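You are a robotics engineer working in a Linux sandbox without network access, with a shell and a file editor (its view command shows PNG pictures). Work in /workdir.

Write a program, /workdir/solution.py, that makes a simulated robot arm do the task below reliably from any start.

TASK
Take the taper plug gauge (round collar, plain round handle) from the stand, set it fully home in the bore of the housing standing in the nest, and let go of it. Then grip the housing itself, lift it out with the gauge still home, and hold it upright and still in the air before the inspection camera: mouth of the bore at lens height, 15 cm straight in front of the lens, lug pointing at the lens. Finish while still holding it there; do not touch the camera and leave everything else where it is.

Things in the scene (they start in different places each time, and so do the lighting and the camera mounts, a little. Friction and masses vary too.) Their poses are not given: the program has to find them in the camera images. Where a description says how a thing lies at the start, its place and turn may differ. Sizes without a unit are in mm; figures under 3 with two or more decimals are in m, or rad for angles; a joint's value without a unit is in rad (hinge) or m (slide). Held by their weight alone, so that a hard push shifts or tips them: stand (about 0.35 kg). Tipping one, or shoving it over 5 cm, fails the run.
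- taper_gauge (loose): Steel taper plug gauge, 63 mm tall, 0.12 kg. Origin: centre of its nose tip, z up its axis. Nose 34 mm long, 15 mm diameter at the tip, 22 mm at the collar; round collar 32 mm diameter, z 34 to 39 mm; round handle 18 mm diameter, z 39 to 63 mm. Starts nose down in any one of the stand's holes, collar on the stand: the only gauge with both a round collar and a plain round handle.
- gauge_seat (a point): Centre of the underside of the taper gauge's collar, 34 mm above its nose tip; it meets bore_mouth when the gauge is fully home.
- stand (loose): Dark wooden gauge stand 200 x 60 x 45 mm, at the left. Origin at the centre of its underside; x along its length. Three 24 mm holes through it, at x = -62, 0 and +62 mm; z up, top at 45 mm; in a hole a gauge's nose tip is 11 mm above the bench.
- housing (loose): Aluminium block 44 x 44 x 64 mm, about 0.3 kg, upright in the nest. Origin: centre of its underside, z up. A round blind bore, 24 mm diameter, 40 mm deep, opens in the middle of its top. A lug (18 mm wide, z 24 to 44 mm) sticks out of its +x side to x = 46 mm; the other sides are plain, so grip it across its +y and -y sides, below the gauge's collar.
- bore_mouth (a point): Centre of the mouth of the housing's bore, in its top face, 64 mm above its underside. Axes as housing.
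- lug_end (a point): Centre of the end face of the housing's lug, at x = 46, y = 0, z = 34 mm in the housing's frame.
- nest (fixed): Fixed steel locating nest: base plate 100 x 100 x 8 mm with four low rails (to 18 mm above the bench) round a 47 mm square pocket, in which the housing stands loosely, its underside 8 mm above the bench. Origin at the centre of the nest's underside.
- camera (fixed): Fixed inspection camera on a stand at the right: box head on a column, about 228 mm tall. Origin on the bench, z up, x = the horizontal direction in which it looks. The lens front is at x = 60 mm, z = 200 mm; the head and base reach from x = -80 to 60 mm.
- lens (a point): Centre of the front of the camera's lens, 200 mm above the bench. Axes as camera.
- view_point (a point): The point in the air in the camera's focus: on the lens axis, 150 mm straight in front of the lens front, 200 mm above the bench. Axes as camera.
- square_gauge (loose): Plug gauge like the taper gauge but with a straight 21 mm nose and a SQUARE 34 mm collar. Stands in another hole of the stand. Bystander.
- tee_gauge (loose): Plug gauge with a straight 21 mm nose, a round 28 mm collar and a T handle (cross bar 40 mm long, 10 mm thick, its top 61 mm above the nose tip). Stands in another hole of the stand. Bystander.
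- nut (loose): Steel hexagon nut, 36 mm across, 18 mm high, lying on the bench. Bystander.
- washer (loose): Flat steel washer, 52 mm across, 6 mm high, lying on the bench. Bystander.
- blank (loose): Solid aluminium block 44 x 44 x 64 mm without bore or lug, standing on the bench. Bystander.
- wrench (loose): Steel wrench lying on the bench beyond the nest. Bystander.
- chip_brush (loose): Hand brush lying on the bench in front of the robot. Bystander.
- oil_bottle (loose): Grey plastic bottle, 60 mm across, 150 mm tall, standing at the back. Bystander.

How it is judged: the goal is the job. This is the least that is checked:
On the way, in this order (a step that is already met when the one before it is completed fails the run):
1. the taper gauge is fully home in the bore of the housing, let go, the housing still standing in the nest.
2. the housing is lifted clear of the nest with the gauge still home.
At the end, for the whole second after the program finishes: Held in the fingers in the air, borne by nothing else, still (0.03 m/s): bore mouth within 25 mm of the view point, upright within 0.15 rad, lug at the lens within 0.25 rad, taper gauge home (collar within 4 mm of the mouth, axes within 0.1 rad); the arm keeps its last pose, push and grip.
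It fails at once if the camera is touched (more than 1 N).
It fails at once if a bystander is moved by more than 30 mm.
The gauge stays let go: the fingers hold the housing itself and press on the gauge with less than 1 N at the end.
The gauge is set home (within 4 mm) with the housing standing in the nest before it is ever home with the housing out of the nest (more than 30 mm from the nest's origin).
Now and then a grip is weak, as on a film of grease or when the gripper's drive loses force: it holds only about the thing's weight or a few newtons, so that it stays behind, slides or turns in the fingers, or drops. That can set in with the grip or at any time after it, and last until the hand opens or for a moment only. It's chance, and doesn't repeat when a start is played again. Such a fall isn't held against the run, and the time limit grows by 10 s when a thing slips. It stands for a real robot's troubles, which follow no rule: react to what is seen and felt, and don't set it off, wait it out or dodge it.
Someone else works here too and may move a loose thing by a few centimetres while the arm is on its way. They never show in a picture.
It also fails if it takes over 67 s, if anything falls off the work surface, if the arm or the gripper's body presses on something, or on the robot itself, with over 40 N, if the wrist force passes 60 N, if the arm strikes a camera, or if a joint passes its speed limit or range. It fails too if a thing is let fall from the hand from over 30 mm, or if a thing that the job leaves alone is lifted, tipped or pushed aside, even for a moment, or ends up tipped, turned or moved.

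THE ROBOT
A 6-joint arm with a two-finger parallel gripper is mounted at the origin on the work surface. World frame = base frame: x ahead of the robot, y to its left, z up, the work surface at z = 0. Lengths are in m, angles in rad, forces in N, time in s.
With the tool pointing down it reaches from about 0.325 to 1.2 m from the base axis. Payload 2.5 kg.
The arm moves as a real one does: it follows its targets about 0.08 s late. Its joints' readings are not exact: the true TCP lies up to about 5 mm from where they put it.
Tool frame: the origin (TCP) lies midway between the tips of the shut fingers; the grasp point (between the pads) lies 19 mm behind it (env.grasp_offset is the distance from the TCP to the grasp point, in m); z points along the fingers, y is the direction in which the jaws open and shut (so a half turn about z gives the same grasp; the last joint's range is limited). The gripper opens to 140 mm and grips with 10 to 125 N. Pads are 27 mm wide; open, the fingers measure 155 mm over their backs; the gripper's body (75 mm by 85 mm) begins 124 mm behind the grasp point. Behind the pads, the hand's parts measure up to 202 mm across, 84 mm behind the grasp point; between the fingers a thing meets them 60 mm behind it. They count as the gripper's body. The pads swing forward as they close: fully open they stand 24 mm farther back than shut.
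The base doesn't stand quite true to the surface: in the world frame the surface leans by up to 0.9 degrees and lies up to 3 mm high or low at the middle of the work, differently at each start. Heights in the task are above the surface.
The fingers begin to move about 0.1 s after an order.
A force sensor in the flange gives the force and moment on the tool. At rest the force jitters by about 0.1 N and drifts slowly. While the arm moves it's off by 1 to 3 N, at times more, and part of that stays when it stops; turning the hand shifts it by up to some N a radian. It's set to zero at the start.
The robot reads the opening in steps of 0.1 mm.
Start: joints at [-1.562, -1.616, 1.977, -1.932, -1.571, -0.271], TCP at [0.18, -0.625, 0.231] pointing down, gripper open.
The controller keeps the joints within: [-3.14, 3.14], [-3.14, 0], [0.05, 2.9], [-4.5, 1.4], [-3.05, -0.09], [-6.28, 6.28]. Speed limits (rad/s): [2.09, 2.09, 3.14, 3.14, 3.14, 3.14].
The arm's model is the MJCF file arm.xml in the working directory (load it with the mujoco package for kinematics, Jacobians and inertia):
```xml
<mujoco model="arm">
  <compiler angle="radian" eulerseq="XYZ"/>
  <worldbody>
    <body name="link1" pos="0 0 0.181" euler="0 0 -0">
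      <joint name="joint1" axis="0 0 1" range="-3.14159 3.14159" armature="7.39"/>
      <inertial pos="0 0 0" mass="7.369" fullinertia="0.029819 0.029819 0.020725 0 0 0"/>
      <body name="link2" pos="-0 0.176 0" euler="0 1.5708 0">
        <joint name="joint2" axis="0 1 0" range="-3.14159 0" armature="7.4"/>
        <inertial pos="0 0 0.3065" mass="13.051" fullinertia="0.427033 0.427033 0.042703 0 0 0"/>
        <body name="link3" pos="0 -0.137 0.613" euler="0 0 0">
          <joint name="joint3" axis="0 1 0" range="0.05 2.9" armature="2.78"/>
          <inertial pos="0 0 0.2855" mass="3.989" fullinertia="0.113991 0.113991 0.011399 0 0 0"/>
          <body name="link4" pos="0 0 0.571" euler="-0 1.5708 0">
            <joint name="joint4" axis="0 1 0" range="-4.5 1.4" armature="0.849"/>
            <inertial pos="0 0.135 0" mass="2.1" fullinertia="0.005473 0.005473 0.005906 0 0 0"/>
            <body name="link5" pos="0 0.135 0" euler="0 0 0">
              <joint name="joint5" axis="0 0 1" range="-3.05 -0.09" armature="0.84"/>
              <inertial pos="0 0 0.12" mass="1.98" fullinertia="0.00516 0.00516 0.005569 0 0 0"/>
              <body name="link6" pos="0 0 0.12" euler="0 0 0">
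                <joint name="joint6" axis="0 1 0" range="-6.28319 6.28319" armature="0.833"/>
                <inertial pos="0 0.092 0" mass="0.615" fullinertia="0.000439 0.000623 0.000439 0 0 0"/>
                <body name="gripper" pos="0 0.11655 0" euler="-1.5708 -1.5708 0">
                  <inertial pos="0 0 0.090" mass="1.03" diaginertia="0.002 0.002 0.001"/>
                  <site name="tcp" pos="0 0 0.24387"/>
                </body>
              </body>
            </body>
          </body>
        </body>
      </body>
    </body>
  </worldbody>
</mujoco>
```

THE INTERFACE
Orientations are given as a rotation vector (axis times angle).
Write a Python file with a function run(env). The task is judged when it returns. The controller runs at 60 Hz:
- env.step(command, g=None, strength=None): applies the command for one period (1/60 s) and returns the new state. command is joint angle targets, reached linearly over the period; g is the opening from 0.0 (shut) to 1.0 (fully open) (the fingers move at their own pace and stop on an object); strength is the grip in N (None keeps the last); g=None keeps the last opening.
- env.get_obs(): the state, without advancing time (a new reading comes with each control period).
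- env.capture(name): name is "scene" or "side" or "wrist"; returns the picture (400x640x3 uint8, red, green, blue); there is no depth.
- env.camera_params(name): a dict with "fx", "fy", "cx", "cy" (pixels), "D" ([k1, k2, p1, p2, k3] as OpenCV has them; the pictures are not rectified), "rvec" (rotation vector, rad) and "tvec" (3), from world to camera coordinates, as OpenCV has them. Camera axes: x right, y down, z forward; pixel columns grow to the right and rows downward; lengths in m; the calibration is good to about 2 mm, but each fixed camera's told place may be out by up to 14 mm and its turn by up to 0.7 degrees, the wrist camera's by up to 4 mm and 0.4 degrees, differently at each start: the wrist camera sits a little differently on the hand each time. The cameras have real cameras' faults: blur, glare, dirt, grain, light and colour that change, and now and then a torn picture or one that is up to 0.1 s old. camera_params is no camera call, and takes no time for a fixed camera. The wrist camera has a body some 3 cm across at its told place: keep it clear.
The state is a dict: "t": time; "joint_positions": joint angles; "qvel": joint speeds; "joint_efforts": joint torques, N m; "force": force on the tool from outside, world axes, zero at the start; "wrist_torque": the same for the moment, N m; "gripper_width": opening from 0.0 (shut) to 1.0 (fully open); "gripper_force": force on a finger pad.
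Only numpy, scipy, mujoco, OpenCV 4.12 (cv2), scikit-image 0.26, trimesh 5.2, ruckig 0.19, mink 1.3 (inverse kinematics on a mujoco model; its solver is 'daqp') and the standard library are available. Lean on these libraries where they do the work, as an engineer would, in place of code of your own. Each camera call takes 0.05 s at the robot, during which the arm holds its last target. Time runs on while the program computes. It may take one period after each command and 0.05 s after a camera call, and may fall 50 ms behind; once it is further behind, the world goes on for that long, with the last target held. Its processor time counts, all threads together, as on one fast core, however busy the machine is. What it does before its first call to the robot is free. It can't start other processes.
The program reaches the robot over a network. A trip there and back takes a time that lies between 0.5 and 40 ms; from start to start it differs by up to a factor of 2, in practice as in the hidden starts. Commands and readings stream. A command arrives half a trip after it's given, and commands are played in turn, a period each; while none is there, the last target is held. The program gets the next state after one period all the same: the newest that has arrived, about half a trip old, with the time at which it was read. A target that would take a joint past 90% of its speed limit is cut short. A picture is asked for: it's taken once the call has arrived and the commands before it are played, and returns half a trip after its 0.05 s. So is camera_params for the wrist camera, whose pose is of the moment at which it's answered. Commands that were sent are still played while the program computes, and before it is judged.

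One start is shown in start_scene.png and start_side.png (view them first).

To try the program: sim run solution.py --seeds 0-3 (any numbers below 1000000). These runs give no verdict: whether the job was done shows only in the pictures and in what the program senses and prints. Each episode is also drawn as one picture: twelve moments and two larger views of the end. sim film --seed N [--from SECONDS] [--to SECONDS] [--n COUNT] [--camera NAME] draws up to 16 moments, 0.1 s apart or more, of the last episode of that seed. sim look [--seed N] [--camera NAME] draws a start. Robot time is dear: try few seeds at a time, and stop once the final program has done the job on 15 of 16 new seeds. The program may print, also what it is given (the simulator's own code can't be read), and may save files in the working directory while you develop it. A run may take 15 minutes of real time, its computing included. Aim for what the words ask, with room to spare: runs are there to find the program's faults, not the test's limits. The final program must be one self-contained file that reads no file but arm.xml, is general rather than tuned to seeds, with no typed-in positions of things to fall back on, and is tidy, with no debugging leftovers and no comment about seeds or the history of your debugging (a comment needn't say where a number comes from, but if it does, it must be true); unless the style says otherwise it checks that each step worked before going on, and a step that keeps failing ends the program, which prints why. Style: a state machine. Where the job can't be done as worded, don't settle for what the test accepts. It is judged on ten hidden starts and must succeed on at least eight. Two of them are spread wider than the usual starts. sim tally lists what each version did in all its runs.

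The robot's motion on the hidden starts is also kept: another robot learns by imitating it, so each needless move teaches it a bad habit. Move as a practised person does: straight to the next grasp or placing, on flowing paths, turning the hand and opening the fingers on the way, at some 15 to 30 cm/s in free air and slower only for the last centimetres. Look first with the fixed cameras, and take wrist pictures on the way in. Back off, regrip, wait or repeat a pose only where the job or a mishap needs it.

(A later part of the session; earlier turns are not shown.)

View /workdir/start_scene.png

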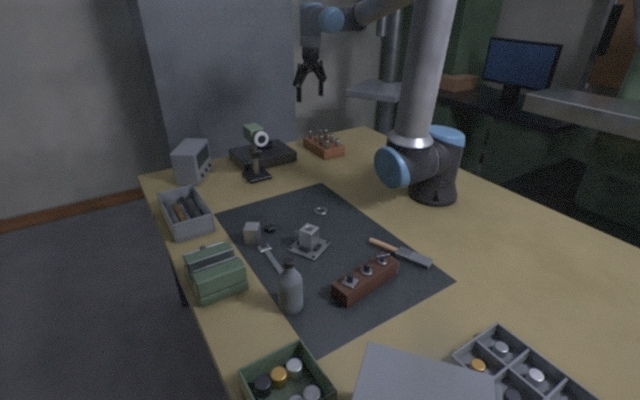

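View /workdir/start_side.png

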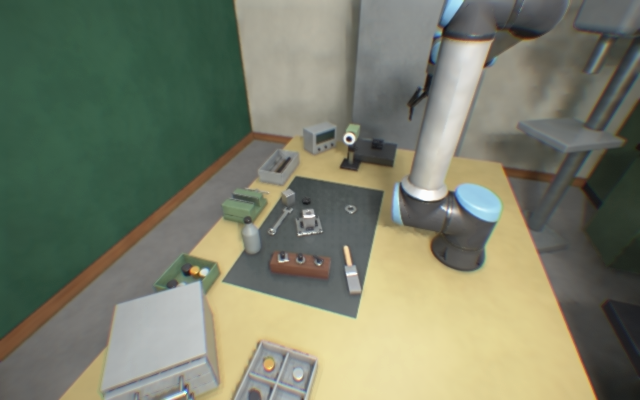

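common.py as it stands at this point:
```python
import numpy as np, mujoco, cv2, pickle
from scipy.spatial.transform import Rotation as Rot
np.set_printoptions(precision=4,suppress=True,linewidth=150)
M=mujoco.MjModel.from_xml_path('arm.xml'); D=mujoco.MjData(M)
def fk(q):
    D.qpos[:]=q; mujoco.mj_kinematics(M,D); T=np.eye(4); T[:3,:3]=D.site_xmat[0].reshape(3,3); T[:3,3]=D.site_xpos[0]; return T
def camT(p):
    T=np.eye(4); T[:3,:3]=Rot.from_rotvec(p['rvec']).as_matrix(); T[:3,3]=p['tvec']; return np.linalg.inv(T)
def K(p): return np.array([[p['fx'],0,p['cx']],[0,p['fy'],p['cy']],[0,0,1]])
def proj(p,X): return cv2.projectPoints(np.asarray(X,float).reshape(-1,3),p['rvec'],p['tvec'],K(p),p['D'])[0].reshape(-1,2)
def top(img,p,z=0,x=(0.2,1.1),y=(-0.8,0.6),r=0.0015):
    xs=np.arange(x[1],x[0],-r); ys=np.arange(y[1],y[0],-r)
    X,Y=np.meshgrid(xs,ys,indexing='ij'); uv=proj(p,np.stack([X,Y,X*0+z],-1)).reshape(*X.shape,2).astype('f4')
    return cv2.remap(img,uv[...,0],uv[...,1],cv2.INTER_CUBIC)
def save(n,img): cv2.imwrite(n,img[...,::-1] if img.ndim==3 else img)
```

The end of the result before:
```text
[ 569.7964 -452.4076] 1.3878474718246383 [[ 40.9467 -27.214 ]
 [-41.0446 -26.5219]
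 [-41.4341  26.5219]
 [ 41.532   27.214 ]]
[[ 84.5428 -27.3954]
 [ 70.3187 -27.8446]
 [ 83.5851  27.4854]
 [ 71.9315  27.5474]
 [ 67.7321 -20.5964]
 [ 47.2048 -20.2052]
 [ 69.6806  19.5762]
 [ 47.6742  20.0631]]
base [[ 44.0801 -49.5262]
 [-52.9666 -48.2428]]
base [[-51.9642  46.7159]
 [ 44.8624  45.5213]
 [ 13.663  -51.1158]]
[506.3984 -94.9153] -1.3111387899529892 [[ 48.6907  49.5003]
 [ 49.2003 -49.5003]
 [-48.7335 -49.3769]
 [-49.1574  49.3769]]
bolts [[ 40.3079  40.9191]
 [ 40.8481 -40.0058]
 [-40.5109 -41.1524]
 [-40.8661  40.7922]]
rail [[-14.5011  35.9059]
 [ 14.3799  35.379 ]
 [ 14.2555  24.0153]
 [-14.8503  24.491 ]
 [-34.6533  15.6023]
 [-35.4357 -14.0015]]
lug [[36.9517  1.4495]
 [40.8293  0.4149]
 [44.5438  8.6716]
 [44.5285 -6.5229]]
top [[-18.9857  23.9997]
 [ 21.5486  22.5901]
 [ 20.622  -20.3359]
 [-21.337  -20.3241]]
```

```bash
cd /workdir; cat > part_vision.py <<'E'
import time
from collections import deque, namedtuple

import cv2
import mink
import mujoco
import numpy as np
import ruckig
import trimesh
from scipy.spatial.transform import Rotation

MM = 1e-3
DT = 1 / 60
UP = np.array([0.0, 0.0, 1.0])


# ---------------------------------------------------------------- geometry

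def frame(position=(0, 0, 0), yaw=0.0, pitch=0.0, roll=0.0):
    T = np.eye(4)
    T[:3, :3] = Rotation.from_euler("ZYX", [yaw, pitch, roll]).as_matrix()
    T[:3, 3] = position
    return T


def apply(T, points):
    return np.asarray(points) @ T[:3, :3].T + T[:3, 3]


def heading(T):
    return np.arctan2(T[1, 0], T[0, 0])


def lean(T):
    """Angle between a frame's z axis and the vertical."""
    return np.arccos(min(1.0, T[2, 2]))


def nearest_turn(angle, to, period=2 * np.pi):
    return angle + period * np.round((to - angle) / period)


def distance(a, b):
    return np.linalg.norm(np.subtract(a, b))


# ---------------------------------------------------------------- shapes (sizes in mm)

def box(x, y, z):
    return trimesh.creation.box(bounds=np.sort([x, y, z]).T * MM)


def rod(radius, start, end):
    return trimesh.creation.cylinder(radius * MM, segment=np.array([start, end]) * MM, sections=24)


def circle(radius, x=0.0, y=0.0, z=0.0):
    """Points and tangents of a level circle."""
    a = np.linspace(0, 2 * np.pi, int(3 * radius), endpoint=False)
    points = np.c_[x + radius * np.cos(a), y + radius * np.sin(a), z + 0 * a] * MM
    return points, np.c_[-np.sin(a), np.cos(a), 0 * a]


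def line(start, end, spacing=2.0):
    """Points and tangents of a straight edge."""
    span = np.subtract(end, start, dtype=float)
    length = np.linalg.norm(span)
    n = max(1, round(length / spacing))
    return (start + np.outer((np.arange(n) + 0.5) / n, span)) * MM, np.tile(span / length, (n, 1))


def rectangle(x, y, z):
    corners = [(x[0], y[0], z), (x[1], y[0], z), (x[1], y[1], z), (x[0], y[1], z)]
    return [line(corners[i - 1], corners[i]) for i in range(4)]


def join(curves):
    return tuple(np.vstack(column) for column in zip(*curves))


class Shape:
    """A thing as the edges it shows.

    solids: convex meshes, which show their edges and hide what is behind them;
    marks: curves that always count as edges; covers: convex meshes that only hide;
    outline: curves in one level plane, used to search a picture for the thing.
    """

    def __init__(self, solids=(), marks=(), covers=(), outline=(), spacing=3.0):
        rows = [(p, t, 0 * p, 0 * p, np.full(len(p), 2)) for p, t in marks]
        for mesh in solids:
            for ends, faces, angle in zip(mesh.face_adjacency_edges, mesh.face_adjacency,
                                          mesh.face_adjacency_angles):
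                if angle > 0.01:
                    p, t = line(*mesh.vertices[ends] / MM, spacing)
                    left, right = (np.tile(n, (len(p), 1)) for n in mesh.face_normals[faces])
                    rows.append((p, t, left, right, np.full(len(p), int(angle > 0.7))))
        self.points, self.tangents, self.left, self.right, kind = map(np.concatenate, zip(*rows))
        self.crease, self.mark = kind == 1, kind == 2
        self.hulls = []
        for mesh in (*solids, *covers):
            planes = np.c_[mesh.face_normals, np.sum(mesh.face_normals * mesh.triangles_center, 1)]
            self.hulls.append(np.unique(planes.round(5), axis=0))
        self.outline = join(outline) if outline else None

    def edges(self, eye):
        """Points and tangents of the edges that can be seen from eye, all in the thing's frame."""
        rays = eye - self.points
        left, right = np.sum(rays * self.left, 1) > 0, np.sum(rays * self.right, 1) > 0
        shown = np.flatnonzero(self.mark | (left != right) | (self.crease & left))
        for planes in self.hulls:
            slope = rays[shown] @ planes[:, :3].T
            depth = planes[:, 3] - 0.3 * MM - self.points[shown] @ planes[:, :3].T
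            t = depth / np.where(np.abs(slope) < 1e-9, 1e-9, slope)
            enter = np.where(slope <= -1e-9, t, 0).max(1)
            leave = np.where(slope > -1e-9, t, 1).min(1)
            shown = shown[np.maximum(enter, 0) >= leave]
        return self.points[shown], self.tangents[shown]


CORNERS = [(x, y) for x in (-1, 1) for y in (-1, 1)]
HOLES = (-62, 0, 62)

STAND = Shape([box((-100, 100), (-30, 30), (0, 45))],
              outline=rectangle((-100, 100), (-30, 30), 45) + [circle(16, x, 0, 45) for x in HOLES])

# The gauge's frame lies at gauge_seat, so that it coincides with bore_mouth when the gauge is home.
HANDLE, COLLAR = rod(9, (0, 0, 5), (0, 0, 29)), rod(16, (0, 0, 0), (0, 0, 5))
NOSE = trimesh.convex.convex_hull(np.vstack([circle(7.5, z=-34)[0], circle(11)[0]]))
GAUGE_RIM = Shape(marks=[circle(16, z=5)], covers=[HANDLE])
GAUGE_TOP = Shape(marks=[circle(16, z=5), circle(9, z=29)], covers=[HANDLE], outline=[circle(16, z=5)])
GAUGE = Shape([HANDLE, COLLAR, NOSE], spacing=2.0)

# The housing's frame lies at bore_mouth; the nest is given in the frame of a housing centred in it.
BLOCK, LUG = box((-22, 22), (-22, 22), (-64, 0)), box((22, 46), (-9, 9), (-40, -20))
LUG_HOLE = circle(4, 37, 0, -20)
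HOUSING = Shape([BLOCK, LUG], [circle(12), LUG_HOLE], spacing=2.0)
LOADED_HOUSING = Shape([BLOCK, LUG], [LUG_HOLE], [HANDLE, COLLAR], spacing=2.0)
BOLTS = [circle(4, 41 * x, 41 * y, -61) for x, y in CORNERS]
PLATE = box((-50, 50), (-50, 50), (-72, -64))
NEST = Shape(marks=rectangle((-50, 50), (-50, 50), -64) + BOLTS, covers=[BLOCK],
             outline=rectangle((-50, 50), (-50, 50), -64) + [circle(4, 41 * x, 41 * y, -64) for x, y in CORNERS])
LUG_TOP = Shape(marks=rectangle((22, 46), (-9, 9), -20) + [LUG_HOLE] * 2, covers=[BLOCK])

CAMERA = Shape([box((-68, 16), (-27.5, 27.5), (173, 227)), rod(20, (16, 0, 200), (45, 0, 200)),
                rod(28, (45, 0, 200), (58, 0, 200)), box((-80, 20), (-49, 49), (0, 12))],
               outline=rectangle((-68, 16), (-27.5, 27.5), 227) + rectangle((45, 56), (-26, 26), 227)
               + [line((16, y, 227), (45, y, 227)) for y in (-18.5, 18.5)])

# The fully open fingertips, in the tool frame.
FINGERTIPS = Shape(marks=[edge for s in (-1, 1) for edge in (
    line((11, 70 * s, -24), (-11, 70 * s, -24), 1), line((13.2, 71 * s, -24), (13.2, 76 * s, -24), 0.4),
    line((-13.2, 70 * s, -27), (-13.2, 70 * s, -60)))])


def setback(opening):
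    """How far the fingertips stand behind the TCP: they swing on links 100 mm long."""
    return 0.1 * (np.sqrt(1 - 0.049 ** 2) - np.sqrt(1 - (5 * opening - 0.049) ** 2))


def finger_hulls(opening):
    """Corners of convex lumps that enclose the fingers, in the tool frame."""
    y, z = opening / 2, -setback(opening)
    pad = [(y, z, 0.014), (y + 0.009, z, 0.014), (y, z - 0.07, 0.014), (y + 0.016, z - 0.07, 0.014)]
    links = [(y + 0.004, z - 0.058, 0.02), (y + 0.04, z - 0.066, 0.02), (0.0, -0.16, 0.02), (0.08, -0.14, 0.02)]
    return [np.array([(front * x, side * y, z) for y, z, x in lump for front in (-1, 1)])
            for lump in (pad, links) for side in (-1, 1)]


# ---------------------------------------------------------------- pictures

Match = namedtuple("Match", "pose score seen")      # score: share of the visible edges found, 0 to 1


def edge_field(image, floor):
    """Edge direction as a doubled-angle unit vector per pixel, fading out below the contrast floor."""
    gx, gy = (cv2.Sobel(image, cv2.CV_32F, *d, scale=1 / 8) for d in ((1, 0), (0, 1)))
    xx, yy, xy = (cv2.transform(product, np.ones((1, 3))) for product in (gx * gx, gy * gy, gx * gy))
    return cv2.merge([xx - yy, 2 * xy]) / (xx + yy + floor ** 2)[..., None]


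class Picture:
    """An image with its camera's pose. pump is called between pieces of work to keep the arm moving."""

    def __init__(self, image, params, pose, pump=lambda: None):
        self.image = cv2.GaussianBlur(image.astype(np.float32), (5, 5), 0.7)
        self.focal, self.centre = np.array([params["fx"], params["fy"]]), np.array([params["cx"], params["cy"]])
        self.radial = params["D"][:2]
        self.pose, self.pump = pose, pump
        self.clear = np.zeros(image.shape[:2], np.uint8)
        self.clear[3:-3, 3:-3] = 1

    def project(self, points):
        local = (points - self.pose[:3, 3]) @ self.pose[:3, :3]
        ray = local[..., :2] / np.maximum(local[..., 2:], 0.01)
        r2 = ray[..., :1] ** 2 + ray[..., 1:] ** 2
        return ray * (1 + r2 * (self.radial[0] + r2 * self.radial[1])) * self.focal + self.centre

    def sample(self, pixels, image=None):
        return cv2.remap(self.image if image is None else image, pixels.astype(np.float32), None, cv2.INTER_LINEAR)

    def hide(self, corners):
        """Ignore the part of the picture covered by the convex hull of these world points."""
        hull = cv2.convexHull(self.project(corners).round().astype(np.int32))
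        cv2.fillConvexPoly(self.clear, hull, 0)
        cv2.polylines(self.clear, [hull], True, 0, 5)

    def search(self, shape, guess, reach, yaws, count=1, cell=2 * MM):
        """Best upright poses of a shape's outline, within reach of the guessed position."""
        points, tangents = shape.outline
        margin = int(np.linalg.norm(points[:, :2], axis=1).max() / cell) + 2
        steps = int(reach / cell)
        axis = np.arange(-steps - margin, steps + margin + 1) * cell
        grid = np.dstack([*np.meshgrid(axis, axis), np.full((len(axis),) * 2, points[0, 2])]) + guess
        pixels = self.project(grid)
        field = edge_field(self.sample(pixels), 5.0)
        field *= cv2.erode(self.sample(pixels, self.clear), np.ones((3, 3)))[..., None]
        best, best_yaw = np.full((2 * steps + 1,) * 2, -1.0), np.zeros((2 * steps + 1,) * 2)
        for yaw in yaws:
            self.pump()
            turn = frame(yaw=yaw)
            u, v = (apply(turn, points)[:, :2] / cell).round().astype(int).T + margin
            angle = 2 * (np.arctan2(tangents[:, 1], tangents[:, 0]) + yaw + np.pi / 2)
            template = np.zeros((2 * margin + 1, 2 * margin + 1, 2), np.float32)
            template[v, u] = np.c_[np.cos(angle), np.sin(angle)]
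            score = cv2.matchTemplate(field, template, cv2.TM_CCORR)
            best_yaw[score > best] = yaw
            best = np.maximum(best, score)
        poses = []
        for _ in range(count):
            u, v = cv2.minMaxLoc(best)[3]
            poses.append(frame(guess + cell * np.array([u - steps, v - steps, 0]), best_yaw[v, u]))
            cv2.circle(best, (u, v), 3, -1, -1)
        return poses

    def _edge_offsets(self, world, tangents, reach):
        """For each model point: its pixel normal, and the offset and weight of the likeliest edge along it."""
        pixels = self.project(world)
        along = self.project(world + 1e-4 * tangents) - pixels
        along /= np.linalg.norm(along, axis=1, keepdims=True) + 1e-12
        normal = along[:, ::-1] * [-1, 1]
        offsets = np.arange(-reach - 2, reach + 3)
        scan = pixels[:, None] + offsets[:, None] * normal[:, None]
        before, after = (self.sample(scan + s * along[:, None]) for s in (-1, 1))
        profile = before + after
        across = np.linalg.norm(profile[:, 2:] - profile[:, :-2], axis=2) / 4
        skew = np.linalg.norm(after - before, axis=2)[:, 2:-2] / 2
        low, mid, high = across[:, :-2], across[:, 1:-1], across[:, 2:]
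        weight = ((mid > low) & (mid >= high) & (mid > 2 * skew)) * mid ** 2 / (mid ** 2 + 5.0 ** 2)
        weight *= self.sample(scan[:, 2:-2], self.clear)
        offset = offsets[2:-2] + 0.5 * (low - high) / np.minimum(low - 2 * mid + high, -1e-6)
        pick = np.arange(len(world)), np.argmax(weight * mid ** 0.3 / (1 + (1.5 * offset / reach) ** 2), axis=1)
        return normal, offset[pick] * (weight[pick] > 0), weight[pick]

    def fit(self, shape, guess, slack, reaches=(6, 4, 3, 2, 2)):
        """Pull a shape's edges onto the picture's. slack: expected error along and about the shape's axes."""
        pose, moved = guess.copy(), np.zeros(6)
        points, tangents = shape.edges(apply(np.linalg.inv(pose), self.pose[:3, 3]))
        seen = self.sample(self.project(apply(pose, points))[None], self.clear)[0] > 0
        if seen.sum() < 12:
            return Match(pose, 0.0, 0.0)
        points, tangents = points[seen], tangents[seen]
        stiffness = np.diag(1 / np.maximum(slack, 1e-7) ** 2)
        for reach in reaches:
            self.pump()
            world = apply(pose, points)
            normal, offset, weight = self._edge_offsets(world, tangents @ pose[:3, :3].T, reach)
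            nudged = self.project(world[:, None] + 1e-5 * pose[:3, :3].T) - self.project(world)[:, None]
            shift = np.einsum("nij,nj->ni", nudged, normal) / 1e-5
            J, step = np.c_[shift, np.cross(points, shift)], np.zeros(6)
            for tolerance in (reach, reach / 2, reach / 3):
                JW = J.T * (0.5 * weight / (1 + ((offset - J @ step) / tolerance) ** 2) ** 2)
                step = np.linalg.solve(JW @ J + stiffness, JW @ offset - stiffness @ moved)
            pose = pose @ frame(step[:3], *step[:2:-1])
            moved += step
        _, offset, weight = self._edge_offsets(apply(pose, points), tangents @ pose[:3, :3].T, 2)
        return Match(pose, np.mean(weight * np.exp(-(offset / 1.3) ** 2)), seen.mean())


def best_of(matches):
    return max(matches, key=lambda match: match.score)


def slack(xy=0.0, z=0.0, tilt=0.0, yaw=0.0):
    return np.array([xy, xy, z, tilt, tilt, yaw])
E
cat > viz.py <<'E'
from common import *
def overlay(raw,pic,items,k=3,pad=25,size=None):
    im=cv2.resize(raw,None,fx=k,fy=k,interpolation=cv2.INTER_CUBIC); allp=[]
    for j,(sh,T) in enumerate(items):
        p,_=sh.edges((np.linalg.inv(T)@pic.pose[:,3])[:3]); uv=pic.project(p@T[:3,:3].T+T[:3,3]); allp.append(uv)
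        for u,v in uv:
            ok=0<=u<639 and 0<=v<399 and pic.clear[int(v),int(u)]
            if abs(u)<2000 and abs(v)<2000: cv2.circle(im,(int((u+.5)*k),int((v+.5)*k)),1,[(255,0,0),(0,0,255),(0,200,0)][j%3] if ok else (255,255,0),-1)
    if size:
        c=np.clip(np.vstack(allp).mean(0),0,[640,400])*k; im=cv2.getRectSubPix(im,size,tuple(map(float,c)))
    return im
def sheet(ims,n):
    ims=list(ims)
    while len(ims)%n: ims.append(ims[0]*0)
    return np.vstack([np.hstack(ims[i:i+n]) for i in range(0,len(ims),n)])
def label(im,t):
    im=np.ascontiguousarray(im); cv2.putText(im,t,(4,16),0,.5,(0,0,0),3); cv2.putText(im,t,(4,16),0,.5,(255,255,0),1); return im
E
cat > t1.py <<'E'
from viz import *; from part_vision import *
S=[pickle.load(open(f'data/p1_{i}.pkl','rb'))[0] for i in range(4)]
ims=[];ims2=[]
for s in S:
    _,im,p,o=s[2]; T=fk(o['joint_positions']); he=np.linalg.inv(T)@camT(p)
    pic=Picture(im,p,he); m=pic.fit(FINGERTIPS,np.eye(4),slack(.004,.004,.004,.006),(14,10,6,3,2,2)); print('fing',m.pose[:3,3]*1e3,Rot.from_matrix(m.pose[:3,:3]).as_rotvec(),m.score)
    he=np.linalg.inv(m.pose)@he
    def P(k):
        _,im,p,o=s[k]; T=fk(o['joint_positions']); pic=Picture(im,p,T@he)
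        for h in finger_hulls(o['gripper_width']*.14): pic.hide(apply(T,h))
        return im,pic,T
    for k in (3,4,5):
        im,pic,T=P(k); t=time.process_time(); c=pic.search(CAMERA,np.array([.52,-.44,0]),.12,np.arange(.8,2.4,.08),2)
        m=best_of(pic.fit(CAMERA,g,slack(.02,.005,0,.1),(10,7,5,3,2)) for g in c); print('cam',k,apply(m.pose,[.21,0,.2]),heading(m.pose).round(3),round(m.score,2),round(m.seen,2),time.process_time()-t)
        if k==4: ims.append(overlay(im,pic,[(CAMERA,m.pose)],2,size=(480,400)))
    for k in (5,6,7,8,9):
        im,pic,T=P(k); t=time.process_time(); c=pic.search(NEST,np.array([.52,-.05,.072]),.2,np.arange(0,np.pi/2,.07),2,.0025)
        ms=[pic.fit(NEST,g,slack(.01,.006,0,.1)) for g in c]; m=best_of(ms)
        ls=[pic.fit(LUG_TOP,m.pose@frame(yaw=a*np.pi/2),slack(.0012,0,0,.02),(3,2)) for a in range(4)]; a=np.argmax([l.score for l in ls])
        h=pic.fit(HOUSING,m.pose@frame(yaw=a*np.pi/2),slack(.001,0.0005,0,.02),(4,3,2))
        print('nest',k,m.pose[:3,3],heading(h.pose).round(3),np.round([x.score for x in ms],2),round(m.seen,2),np.round([l.score for l in ls],2),(h.pose-m.pose)[:3,3]*1e3,round(h.score,2),round(time.process_time()-t,3))
        if k==7: ims.append(overlay(im,pic,[(NEST,m.pose),(HOUSING,h.pose)],2,size=(480,400)))
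    for k in (8,9):
        im,pic,T=P(k); t=time.process_time(); c=pic.search(STAND,np.array([.52,.29,0]),.1,np.arange(-.6,.6,.05),3)
        ms=[pic.fit(STAND,g,slack(.01,.006,0,.1)) for g in c]; m=best_of(ms)
        gs=[pic.fit(GAUGE_RIM,m.pose@frame((x*MM,0,.045)),slack(.002),(4,3,2)) for x in HOLES]; g=best_of(gs)
        g2=pic.fit(GAUGE_TOP,g.pose,slack(.002,.001),(3,2))
        print('stand',k,m.pose[:3,3],heading(m.pose).round(3),np.round([x.score for x in ms],2),round(m.seen,2),np.round([l.score for l in gs],2),g2.pose[:3,3],round(g2.score,2),round(time.process_time()-t,3))
        ims.append(overlay(im*(.7+.3*pic.clear[...,None]).astype('f4'),pic,[(STAND,m.pose),(GAUGE_TOP,g2.pose)],1.5,size=(480,400)).clip(0,255).astype('u1'))
save('t.png',sheet(ims,4))
E
python t1.py
```

View /workdir/t.png

```text
fing [-0.1541 -0.2832 -3.4128] [-0.0001 -0.0011 -0.0004] 0.9422885446306865
cam 3 [ 0.5163 -0.2649  0.1953] 1.55 0.14 0.91 0.11901942499999985
cam 4 [ 0.615  -0.2213  0.1947] 1.377 0.69 1.0 0.10714498699999986
cam 5 [ 0.6138 -0.222   0.187 ] 1.375 0.7 0.66 0.10205334899999974
nest 5 [0.4919 0.0847 0.066 ] -1.93 [0.88 0.39] 0.64 [0.   0.   0.79 0.  ] [-0.2149 -0.0226 -0.0001] 0.48 0.152
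nest 6 [0.4904 0.0815 0.0659] -1.926 [0.85 0.54] 1.0 [0.01 0.07 0.7  0.19] [-0.1513 -0.2465 -0.0526] 0.59 0.163
nest 7 [0.4911 0.0808 0.0672] -1.926 [0.88 0.66] 0.87 [0.01 0.05 0.65 0.13] [ 0.0535 -0.3123 -0.1878] 0.62 0.169
nest 8 [0.4885 0.0777 0.0624] -1.935 [0.84 0.58] 1.0 [0.19 0.14 0.69 0.2 ] [-0.284  -0.1626  0.1359] 0.71 0.163
nest 9 [0.4889 0.0776 0.0627] -1.934 [0.81 0.23] 1.0 [0.18 0.24 0.48 0.25] [-0.3306 -0.4221  0.3082] 0.63 0.17
stand 8 [ 0.5231  0.3034 -0.0087] 0.027 [0.52 0.51 0.54] 0.8 [0.4  0.33 0.9 ] [0.5836 0.3061 0.0361] 0.88 0.157
stand 9 [ 0.5158  0.3035 -0.0141] 0.038 [0.54 0.54 0.49] 0.58 [0.35 0.37 0.25] [0.5135 0.3021 0.0309] 0.24 0.162
fing [-2.4554  0.5017 -2.9404] [ 0.0003 -0.001  -0.0023] 0.8799358285261369
cam 3 [ 0.45   -0.2065  0.1939] 1.665 0.58 0.96 0.11167199700000019
cam 4 [ 0.446  -0.2087  0.1958] 1.677 0.63 1.0 0.12768065500000025
cam 5 [ 0.4441 -0.2097  0.1904] 1.675 0.51 0.98 0.11296326700000003
nest 5 [ 0.4823 -0.0459  0.0759] -2.173 [0.87 0.6 ] 0.85 [0.06 0.05 0.48 0.03] [-0.0942 -0.333  -0.0494] 0.35 0.151
nest 6 [ 0.4799 -0.0463  0.0721] -2.156 [0.89 0.42] 1.0 [0.12 0.1  0.49 0.28] [ 0.209  -0.0431 -0.0001] 0.38 0.141
nest 7 [ 0.4807 -0.047   0.0715] -2.162 [0.83 0.3 ] 0.94 [0.14 0.04 0.52 0.18] [-0.0758 -0.2619 -0.0003] 0.34 0.165
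nest 8 [ 0.4779 -0.0497  0.0691] 0.976 [0.85 0.68] 0.66 [0.2  0.16 0.   0.  ] [ 0.2627 -0.759   0.0913] 0.19 0.159
nest 9 [0.5085 0.151  0.0724] -1.77 [0.07 0.08] 1.0 [0.01 0.01 0.01 0.01] [0.0013 0.0123 0.0004] 0.01 0.155
stand 8 [0.4663 0.2835 0.0012] -0.249 [0.66 0.67 0.54] 0.84 [0.48 0.88 0.35] [0.4668 0.2836 0.0462] 0.7 0.156
stand 9 [ 0.4666  0.2833 -0.0003] -0.248 [0.65 0.42 0.55] 0.62 [0.   0.95 0.33] [0.4666 0.2834 0.0447] 0.78 0.141
fing [-3.0786  0.7176 -1.2471] [-0.0015 -0.0008  0.0051] 0.9223010299750588
cam 3 [ 0.5332 -0.2811  0.1927] 1.457 0.1 0.89 0.1261415010000002
cam 4 [ 0.6016 -0.2394  0.1911] 1.416 0.65 1.0 0.1249298759999995
cam 5 [ 0.6007 -0.2413  0.1857] 1.413 0.66 0.68 0.1144740990000006
nest 5 [ 0.4874 -0.0705  0.0662] -1.827 [0.86 0.55] 0.93 [0.01 0.04 0.74 0.11] [ 0.3911 -0.401  -0.0657] 0.65 0.147
nest 6 [ 0.4864 -0.0722  0.0657] -1.829 [0.87 0.52] 1.0 [0.23 0.06 0.66 0.17] [ 0.3282 -0.3317  0.0392] 0.77 0.134
nest 7 [ 0.4869 -0.0719  0.0655] -1.823 [0.83 0.38] 0.96 [0.21 0.06 0.7  0.1 ] [ 0.3618 -0.4408  0.0163] 0.65 0.133
nest 8 [ 0.4861 -0.0751  0.0673] 1.326 [0.88 0.81] 0.44 [0. 0. 0. 0.] [-0.3816 -0.7011  0.1338] 0.34 0.116
nest 9 [0.5245 0.1517 0.0718] 1.444 [0.04 0.04] 1.0 [0. 0. 0. 0.] [-0.004   0.0137 -0.0004] 0.0 0.125
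stand 8 [ 0.4909  0.2876 -0.0029] -0.209 [0.75 0.68 0.55] 0.85 [0.72 0.84 0.3 ] [0.4912 0.2877 0.042 ] 0.74 0.116
stand 9 [ 0.4951  0.2873 -0.0027] -0.209 [0.68 0.71 0.59] 0.63 [0.   0.76 0.38] [0.4917 0.2881 0.0421] 0.71 0.116
fing [-1.7826 -2.7762 -2.6503] [-0.0001 -0.0012 -0.0005] 0.9246336745064597
cam 3 [ 0.5065 -0.2739  0.1965] 1.798 0.56 0.54 0.08714335600000034
cam 4 [ 0.5029 -0.2728  0.1869] 1.812 0.57 0.91 0.08810937999999968
cam 5 [ 0.5004 -0.2782  0.1855] 1.818 0.51 0.67 0.08302685700000012
nest 5 [ 0.5089 -0.0954  0.0688] -1.313 [0.87 0.87] 1.0 [0.28 0.   0.19 0.71] [ 0.8281  0.0105 -0.0486] 0.63 0.127
nest 6 [ 0.5075 -0.0972  0.0667] -1.31 [0.87 0.53] 1.0 [0.2  0.18 0.02 0.68] [ 0.935   0.1279 -0.0387] 0.46 0.124
nest 7 [ 0.5086 -0.0979  0.0681] -1.314 [0.75 0.44] 1.0 [0.18 0.14 0.01 0.62] [ 0.8742  0.5483 -0.0161] 0.46 0.138
nest 8 [ 0.5078 -0.0977  0.0718] 0.274 [0.62 0.9 ] 0.3 [0. 0. 0. 0.] [0. 0. 0.] 0.0 0.137
nest 9 [ 0.4405 -0.0411  0.0719] 1.061 [0.29 0.24] 0.29 [0. 0. 0. 0.] [0. 0. 0.] 0.0 0.136
stand 8 [ 0.529   0.3056 -0.0026] 0.218 [0.57 0.6  0.38] 0.8 [0.78 0.25 0.3 ] [0.4669 0.2918 0.0423] 0.62 0.132
stand 9 [ 0.5277  0.3056 -0.0039] 0.217 [0.61 0.59 0.61] 0.57 [0.75 0.39 0.28] [0.4669 0.2928 0.0411] 0.63 0.151
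```

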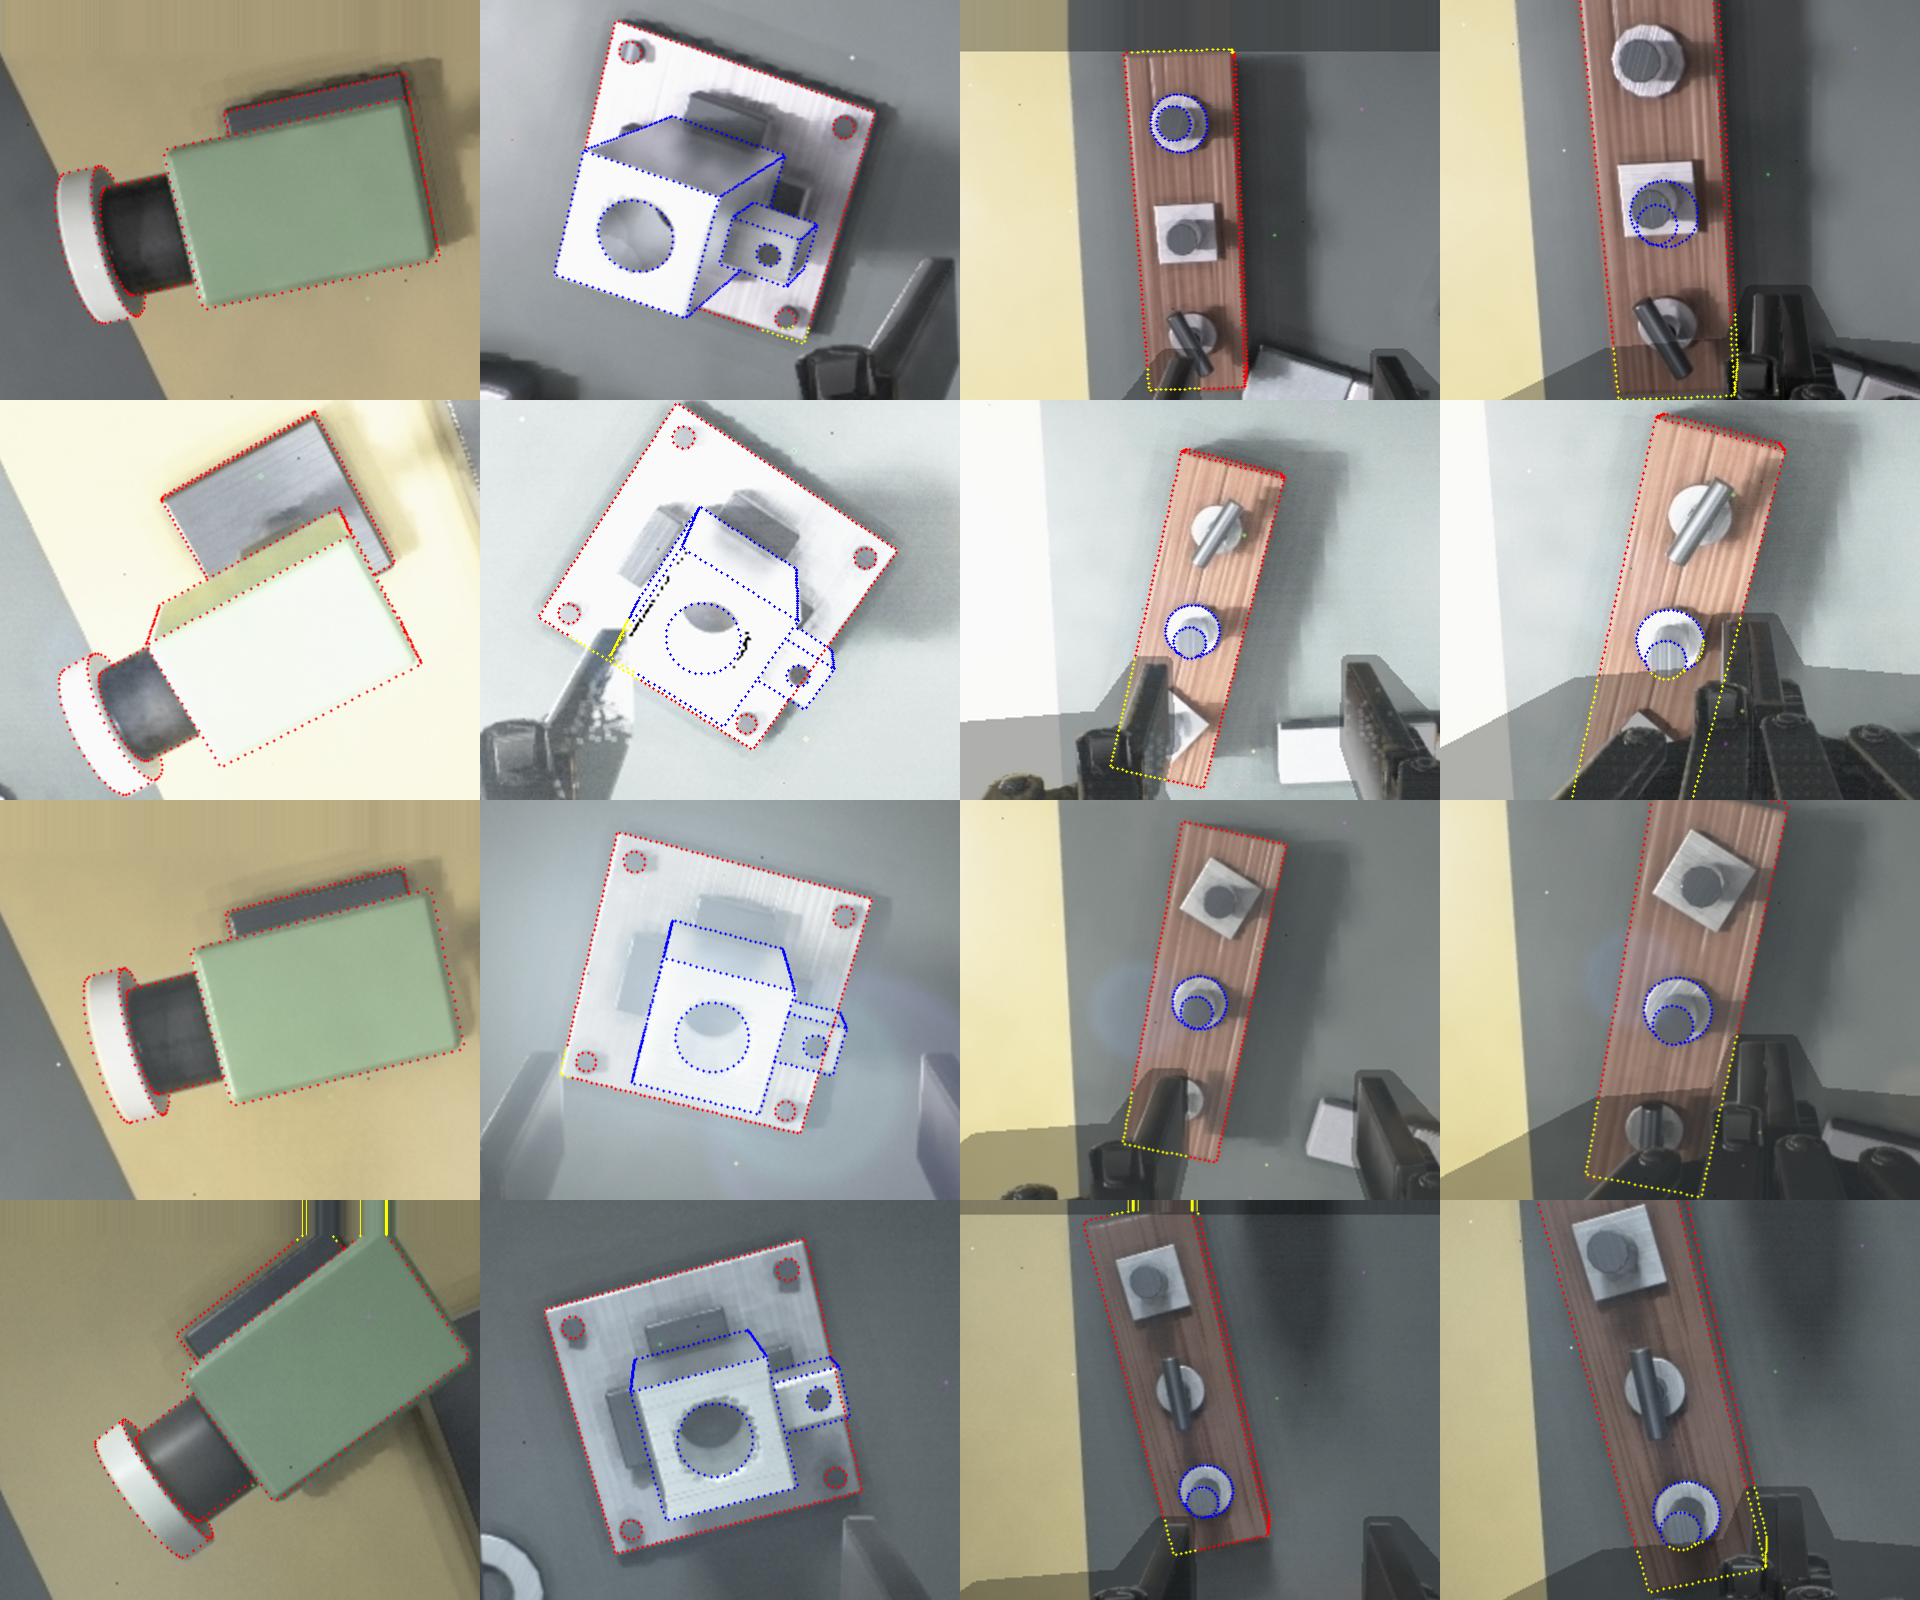

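```bash
cd /workdir; cat > part_arm.py <<'E'


# ---------------------------------------------------------------- the arm

DOWN = np.diag([1.0, -1.0, -1.0, 1.0])
FULL_OPENING = 0.14


def tool_frame(pose):
    """pose: x, y, z, yaw, pitch, roll; with pitch and roll zero the tool points straight down."""
    return frame(pose[:3], *pose[3:]) @ DOWN


def upright(position, yaw):
    return np.r_[position, yaw, 0.0, 0.0]


class Stroke:
    """A straight, jerk-limited change of pose. Strokes that overlap in time add up to a rounded path."""

    def __init__(self, change, speed):
        self.change, self.time = change, 0.0
        length, turn = np.linalg.norm(change[:3]) + 1e-6, np.linalg.norm(change[3:]) + 1e-6
        limits = np.minimum(np.array([speed, 0.9, 6.0]) / length, np.array([1.4, 4.0, 25.0]) / turn)
        task, self.profile = ruckig.InputParameter(1), ruckig.Trajectory(1)
        task.current_position, task.target_position = [0.0], [1.0]
        task.max_velocity, task.max_acceleration, task.max_jerk = ([limit] for limit in limits)
        ruckig.Ruckig(1).calculate(task, self.profile)

    def rest(self):
        """The part of the change that is still to come."""
        return self.change * (1 - self.profile.at_time(min(self.time, self.profile.duration))[0][0])


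class Arm:
    """Streams the sum of the running strokes to the robot and keeps its latest readings."""

    def __init__(self, env):
        self.env = env
        model = mujoco.MjModel.from_xml_path("arm.xml")
        self.solver, self.sensed = mink.Configuration(model), mink.Configuration(model)
        self.task = mink.FrameTask("tcp", "site", position_cost=1.0, orientation_cost=1.0)
        self.readings = deque([env.get_obs()], maxlen=30)
        self.solver.update(self.state["joint_positions"])
        start = self.tool() @ DOWN
        self.goal = np.r_[start[:3, 3], Rotation.from_matrix(start[:3, :3]).as_euler("ZYX")]
        self.strokes = []
        self.pace, self.wanted_pace = 1.0, 1.0
        self.fingers, self.strength = FULL_OPENING, None
        self.last_tick = time.process_time()

    @property
    def state(self):
        return self.readings[-1]

    @property
    def opening(self):
        return self.state["gripper_width"] * FULL_OPENING

    def force(self, samples=2):
        return np.mean([reading["force"] for reading in list(self.readings)[-samples:]], axis=0)

    def tool(self, at=None):
        """The measured tool frame, now or at a time shortly past."""
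        q = self.state["joint_positions"]
        if at is not None:
            times = [reading["t"] for reading in self.readings]
            joints = np.array([reading["joint_positions"] for reading in self.readings])
            q = np.array([np.interp(at, times, joint) for joint in joints.T])
        self.sensed.update(q)
        return self.sensed.get_transform_frame_to_world("tcp", "site").as_matrix()

    def target(self):
        return self.goal - sum((stroke.rest() for stroke in self.strokes), np.zeros(6))

    def to_go(self):
        return distance(self.goal[:3], self.target()[:3])

    def go(self, pose, speed=0.28):
        """Start for a pose; whatever is left of earlier strokes runs on and blends in."""
        self.strokes.append(Stroke(pose - self.goal, speed))
        self.goal = np.array(pose)

    def shift(self, offset, speed=0.28):
        self.go(self.goal + np.r_[offset, 0, 0, 0], speed)

    def tick(self):
        self.pace += np.clip(self.wanted_pace - self.pace, -0.1, 0.1)
        for stroke in self.strokes:
            stroke.time += DT * self.pace
        self.strokes = [stroke for stroke in self.strokes if stroke.time < stroke.profile.duration]
        self.task.set_target(mink.SE3.from_matrix(tool_frame(self.target())))
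        for _ in range(2):
            self.solver.integrate_inplace(mink.solve_ik(self.solver, [self.task], 1.0, "daqp", 1e-9), 1.0)
        self.readings.append(self.env.step(self.solver.q, self.fingers / FULL_OPENING, self.strength))
        self.last_tick = time.process_time()

    def pump(self):
        if self.strokes and time.process_time() - self.last_tick > 0.008:
            self.tick()

    def run(self, within=0.0, until=lambda: False):
        """Move on until the goal is within a distance; True if `until` cut that short."""
        while self.strokes and (not within or self.to_go() > within):
            self.tick()
            if until():
                return True
        return False

    def wait(self, seconds, until=lambda: False):
        for _ in range(round(seconds / DT)):
            self.tick()
            if until():
                return True
        return False

    def brake(self):
        """Come smoothly to rest and drop the remaining strokes."""
        self.wanted_pace = 0.0
        self.run(until=lambda: self.pace < 0.01)
        self.goal, self.strokes, self.pace, self.wanted_pace = self.target(), [], 1.0, 1.0

    def halt(self):
        """Stop on contact, taking back the part of the command that the arm has not yet followed."""
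        self.goal, self.strokes = self.target(), []
        self.goal[:3] = self.tool()[:3, 3]

    def grip(self, strength):
        """Shut the fingers; returns the opening at which they stopped."""
        self.fingers, self.strength = 0.0, strength
        self.wait(0.2)
        self.wait(1.5, lambda: self.readings[-5]["gripper_width"] - self.state["gripper_width"] < 0.002)
        return self.opening

    def open_to(self, opening):
        self.fingers = opening
        self.wait(1.5, lambda: self.opening > opening - 0.012)
E
cat > part_eyes.py <<'E'


# ---------------------------------------------------------------- finding things

PICTURE_AGE = 0.05


def ground_grid(xs, ys, z, cell):
    x, y = np.meshgrid(np.arange(*xs, cell), np.arange(*ys, cell))
    return np.dstack([x, y, np.full_like(x, z)])


def spot_stand(picture):
    """Rough pose of the stand in a fixed camera: the largest red-brown patch on the left."""
    grid = ground_grid((0.25, 0.9), (-0.05, 0.6), 0.025, 4 * MM)
    colour = cv2.GaussianBlur(picture.sample(picture.project(grid)), (0, 0), 1.5)
    redness = (colour[..., 0] + 0.3 * colour[..., 2] - 1.3 * colour[..., 1]) / (colour.sum(2) + 20)
    level = (np.percentile(redness, 99) + np.median(redness)) / 2
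    mask = cv2.morphologyEx(np.uint8(redness > level), cv2.MORPH_CLOSE, np.ones((5, 5)))
    _, labels, stats, _ = cv2.connectedComponentsWithStats(cv2.morphologyEx(mask, cv2.MORPH_OPEN, np.ones((5, 5))))
    if len(stats) < 2:
        return None
    patch = grid[labels == 1 + np.argmax(stats[1:, cv2.CC_STAT_AREA])][:, :2]
    spread, axes = np.linalg.eigh(np.cov(patch.T))
    if not 0.13 < np.sqrt(12 * spread[1]) < 0.3:
        return None
    return np.r_[patch.mean(0), nearest_turn(np.arctan2(axes[1, 1], axes[0, 1]), 0, np.pi)]


def spot_lens(pictures):
    """Rough place of the lens on the right: a bright ring with a dark middle in both fixed cameras."""
    grid = ground_grid((0.25, 0.85), (-0.7, -0.15), 0.2, 5 * MM)
    angles = np.arange(8) * np.pi / 4
    ring = 0.023 * np.c_[np.cos(angles), 0 * angles, np.sin(angles)]
    scores = []
    for picture in pictures:
        light = np.log(picture.image.min(2) + 10)
        rim = np.array([picture.sample(picture.project(grid + offset), light) for offset in ring])
        scores.append(rim.mean(0) - 0.5 * rim.std(0) - picture.sample(picture.project(grid), light))
    near = [cv2.dilate(score, np.ones((13, 13))) for score in scores]
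    places = [grid.reshape(-1, 3)[np.argmax(own + other)] for own, other in zip(scores, near[::-1])]
    return np.mean(places, axis=0) if distance(*places) < 0.07 else None


def find_camera(picture, near, yaws):
    guesses = picture.search(CAMERA, near * [1, 1, 0], 0.075, yaws, 2, 2.5 * MM)
    return best_of(picture.fit(CAMERA, guess, slack(0.02, 0.003, yaw=0.1), (10, 7, 5, 3, 2)) for guess in guesses)


def find_nest(picture, near, reach):
    guesses = picture.search(NEST, near, reach, np.arange(0, np.pi / 2, 0.075), 2, 3 * MM)
    matches = [picture.fit(NEST, guess, slack(0.01, 0.006, yaw=0.1)) for guess in guesses]
    return max(matches, key=lambda match: match.score * match.seen)


def lug_scores(picture, nest):
    """How well a lug shows on each of the nest's four sides."""
    return np.array([picture.fit(LUG_TOP, nest @ frame(yaw=side * np.pi / 2), slack(1.2 * MM, yaw=0.02), (3, 2)).score
                     for side in range(4)])


def find_stand(picture, guess):
    guesses = picture.search(STAND, guess[:3, 3], 0.07, heading(guess) + np.arange(-0.4, 0.41, 0.05), 3, 2.5 * MM)
    return best_of(picture.fit(STAND, guess, slack(0.01, 0.005, yaw=0.1)) for guess in guesses)


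def match_gauge(picture, near, reach):
    """The upright gauge near a place, scored on its collar alone, which tells it from the others."""
    guess = picture.search(GAUGE_TOP, near, reach, [0.0], cell=1 * MM)[0]
    pose = picture.fit(GAUGE_TOP, guess, slack(2 * MM, 0.5 * MM), (4, 3, 2)).pose
    rim = picture.fit(GAUGE_RIM, pose, slack(0.5 * MM), (2,))
    return Match(pose, rim.score * min(1.0, rim.seen / 0.8), rim.seen)


class Eyes:
    """Takes the pictures and knows where the wrist camera sits on the hand."""

    def __init__(self, env, arm):
        self.env, self.arm = env, arm
        self.params = env.camera_params("wrist")
        self.mount = np.linalg.inv(arm.tool()) @ self.told_pose(self.params)

    @staticmethod
    def told_pose(params):
        T = frame(params["tvec"])
        T[:3, :3] = Rotation.from_rotvec(params["rvec"]).as_matrix()
        return np.linalg.inv(T)

    def fixed(self, name):
        params = self.env.camera_params(name)
        return Picture(self.env.capture(name), params, self.told_pose(params))

    def calibrate(self):
        """Correct the wrist camera's told place by where it sees the open fingertips."""
        picture = Picture(self.env.capture("wrist"), self.params, self.mount)
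        tips = picture.fit(FINGERTIPS, np.eye(4), slack(4 * MM, 4 * MM, 0.004, 0.006), (14, 10, 6, 3, 2, 2))
        if tips.score > 0.6:
            self.mount = np.linalg.inv(tips.pose) @ self.mount
        return tips.score > 0.6

    def wrist(self):
        """A wrist picture with the fingers masked, and the tool frame at the time it was taken."""
        image = self.env.capture("wrist")
        taken = self.env.get_obs()["t"] - PICTURE_AGE
        self.arm.tick()
        tool = self.arm.tool(at=taken)
        picture = Picture(image, self.params, tool @ self.mount, self.arm.pump)
        for hull in finger_hulls(self.arm.opening):
            picture.hide(apply(tool, hull))
        return picture, tool
E
cat > t2.py <<'E'
from viz import *
exec(open('part_vision.py').read()+open('part_arm.py').read()+open('part_eyes.py').read())
for i in range(4):
    s=pickle.load(open(f'data/p1_{i}.pkl','rb'))[0]; t=time.process_time()
    P=[Picture(x[1],x[2],camT(x[2])) for x in s[:2]]
    print([spot_stand(p) for p in P],spot_lens(P),time.process_time()-t)
d=pickle.load(open(f'data/p0_1.pkl','rb'));P=[Picture(*d[n],camT(d[n][1])) for n in('scene','side')];print([spot_stand(p) for p in P],spot_lens(P))
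E
python t2.py; OMP_NUM_THREADS=1 python t2.py|head -2
cat > probe2_tail.py <<'E'

import pickle,os
class Rec:
    def __init__(s,env): s.env=env; s.log=[]; s.shots=[]; s.grasp_offset=env.grasp_offset
    def step(s,q,g=None,st=None):
        o=s.env.step(q,g,st); s.log.append((np.array(q),g,o)); return o
    def get_obs(s): return s.env.get_obs()
    def camera_params(s,n): return s.env.camera_params(n)
    def capture(s,n):
        t=s.env.get_obs()['t']; im=s.env.capture(n); s.shots.append((n,im,t,s.env.get_obs())); return im
def run(env):
    cv2.setNumThreads(1)
    env=Rec(env); arm=Arm(env); eyes=Eyes(env,arm)
    P=[eyes.fixed(n) for n in('scene','side')]; print(eyes.calibrate())
    st=np.mean([s for s in map(spot_stand,P) if s is not None],0); lens=spot_lens(P); print(st,lens,arm.env.get_obs()['t'])
    head=lens+[0,-.085,0]
    arm.go(upright([head[0]-.03,head[1],.31],-.4)); arm.run(.09)
    B=frame([*st[:2],0],st[2]); arm.go(upright(apply(B,[.02,0,.2]),st[2]))
    t0=arm.state['t']
    for k in range(2):
        arm.wait(.25); pic,T=eyes.wrist(); m=find_camera(pic,lens+[0,-.06,0],np.arange(.9,2.3,.09)); print('cam',arm.state['t'],T[:3,3],apply(m.pose,[.21,0,.2]),heading(m.pose),m[1:])
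    arm.run(until=lambda:arm.target()[1]>-.03); pic,T=eyes.wrist(); n=find_nest(pic,np.r_[T[:2,3],.072],.18); ls=lug_scores(pic,n.pose); print('nest',n.pose[:3,3],n[1:],ls)
    nest=n.pose@frame(yaw=np.argmax(ls)*np.pi/2)
    arm.run(.04); pic,T=eyes.wrist(); s=find_stand(pic,B); gs=[match_gauge(pic,apply(s.pose,[x*MM,0,.045]),.01) for x in HOLES]; g=best_of(gs); print('stand',s.pose[:3,3],s[1:],[x.score for x in gs],g.pose[:3,3],arm.state['t'])
    arm.fingers=.055; arm.go(upright(g.pose[:3,3]+[0,0,.065],heading(s.pose))); arm.run(); arm.wait(.3)
    pic,T=eyes.wrist(); g=match_gauge(pic,g.pose[:3,3],.015); print('gauge',g.pose[:3,3],g[1:], pic.fit(GAUGE_TOP,g.pose,slack(.003,.01)).pose[:3,3])
    def touch(p,yaw):
        arm.go(upright(p+[0,0,.025],yaw)); arm.run(); arm.grip(30); eyes.wrist(); arm.go(upright(p+[0,0,.01],yaw)); arm.run(); arm.wait(.2); f=arm.force(6)
        arm.shift([0,0,-.02],.01); r=arm.run(until=lambda:arm.force()[2]-f[2]>2); z=arm.tool()[2,3]; arm.halt(); arm.wait(.2); print('touch',r,'vision',p[2],'felt',z,'diff',(z-p[2])*1e3,arm.force()-f)
        arm.shift([0,0,.06]); arm.run()
    touch(g.pose[:3,3]+[0,0,.029],heading(s.pose))
    arm.fingers=.07; yaw=nearest_turn(heading(nest),-1.5); arm.go(upright(nest[:3,3]+[0,0,.065],yaw)); arm.run(); arm.wait(.3); pic,T=eyes.wrist()
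    n=find_nest(pic,nest[:3,3],.03); print('nest',n.pose[:3,3],n[1:])
    touch(n.pose[:3,3]+.018*np.array([np.cos(yaw),np.sin(yaw),0]),yaw)
    pickle.dump((env.shots,env.log,eyes.params,eyes.mount),open('data/p2_%d_%d.pkl'%(st[0]*1e3,st[1]*1e3),'wb'))
E
cat part_vision.py part_arm.py part_eyes.py probe2_tail.py > probe2.py
```

```text
[array([0.5363, 0.316 , 0.0376]), array([0.5299, 0.3143, 0.022 ])] [ 0.595 -0.375  0.2  ] 0.06803154499999975
[array([ 0.4567,  0.2838, -0.2666]), array([ 0.4658,  0.3012, -0.2226])] [ 0.4575 -0.35    0.2   ] 0.065221733
[array([ 0.5019,  0.3183, -0.1823]), array([ 0.5068,  0.3163, -0.1677])] [ 0.5925 -0.3425  0.2   ] 0.06603297000000019
[array([0.5501, 0.3182, 0.2126]), array([0.5195, 0.3197, 0.2723])] [ 0.5525 -0.405   0.2   ] 0.058041300000000184
[array([0.5501, 0.3182, 0.2126]), array([0.5195, 0.3197, 0.2723])] [ 0.5525 -0.405   0.2   ]
[array([0.5363, 0.316 , 0.0376]), array([0.5299, 0.3143, 0.022 ])] [ 0.595 -0.375  0.2  ] 0.07395196300000006
[array([ 0.4567,  0.2838, -0.2666]), array([ 0.4658,  0.3012, -0.2226])] [ 0.4575 -0.35    0.2   ] 0.06686554399999989
```

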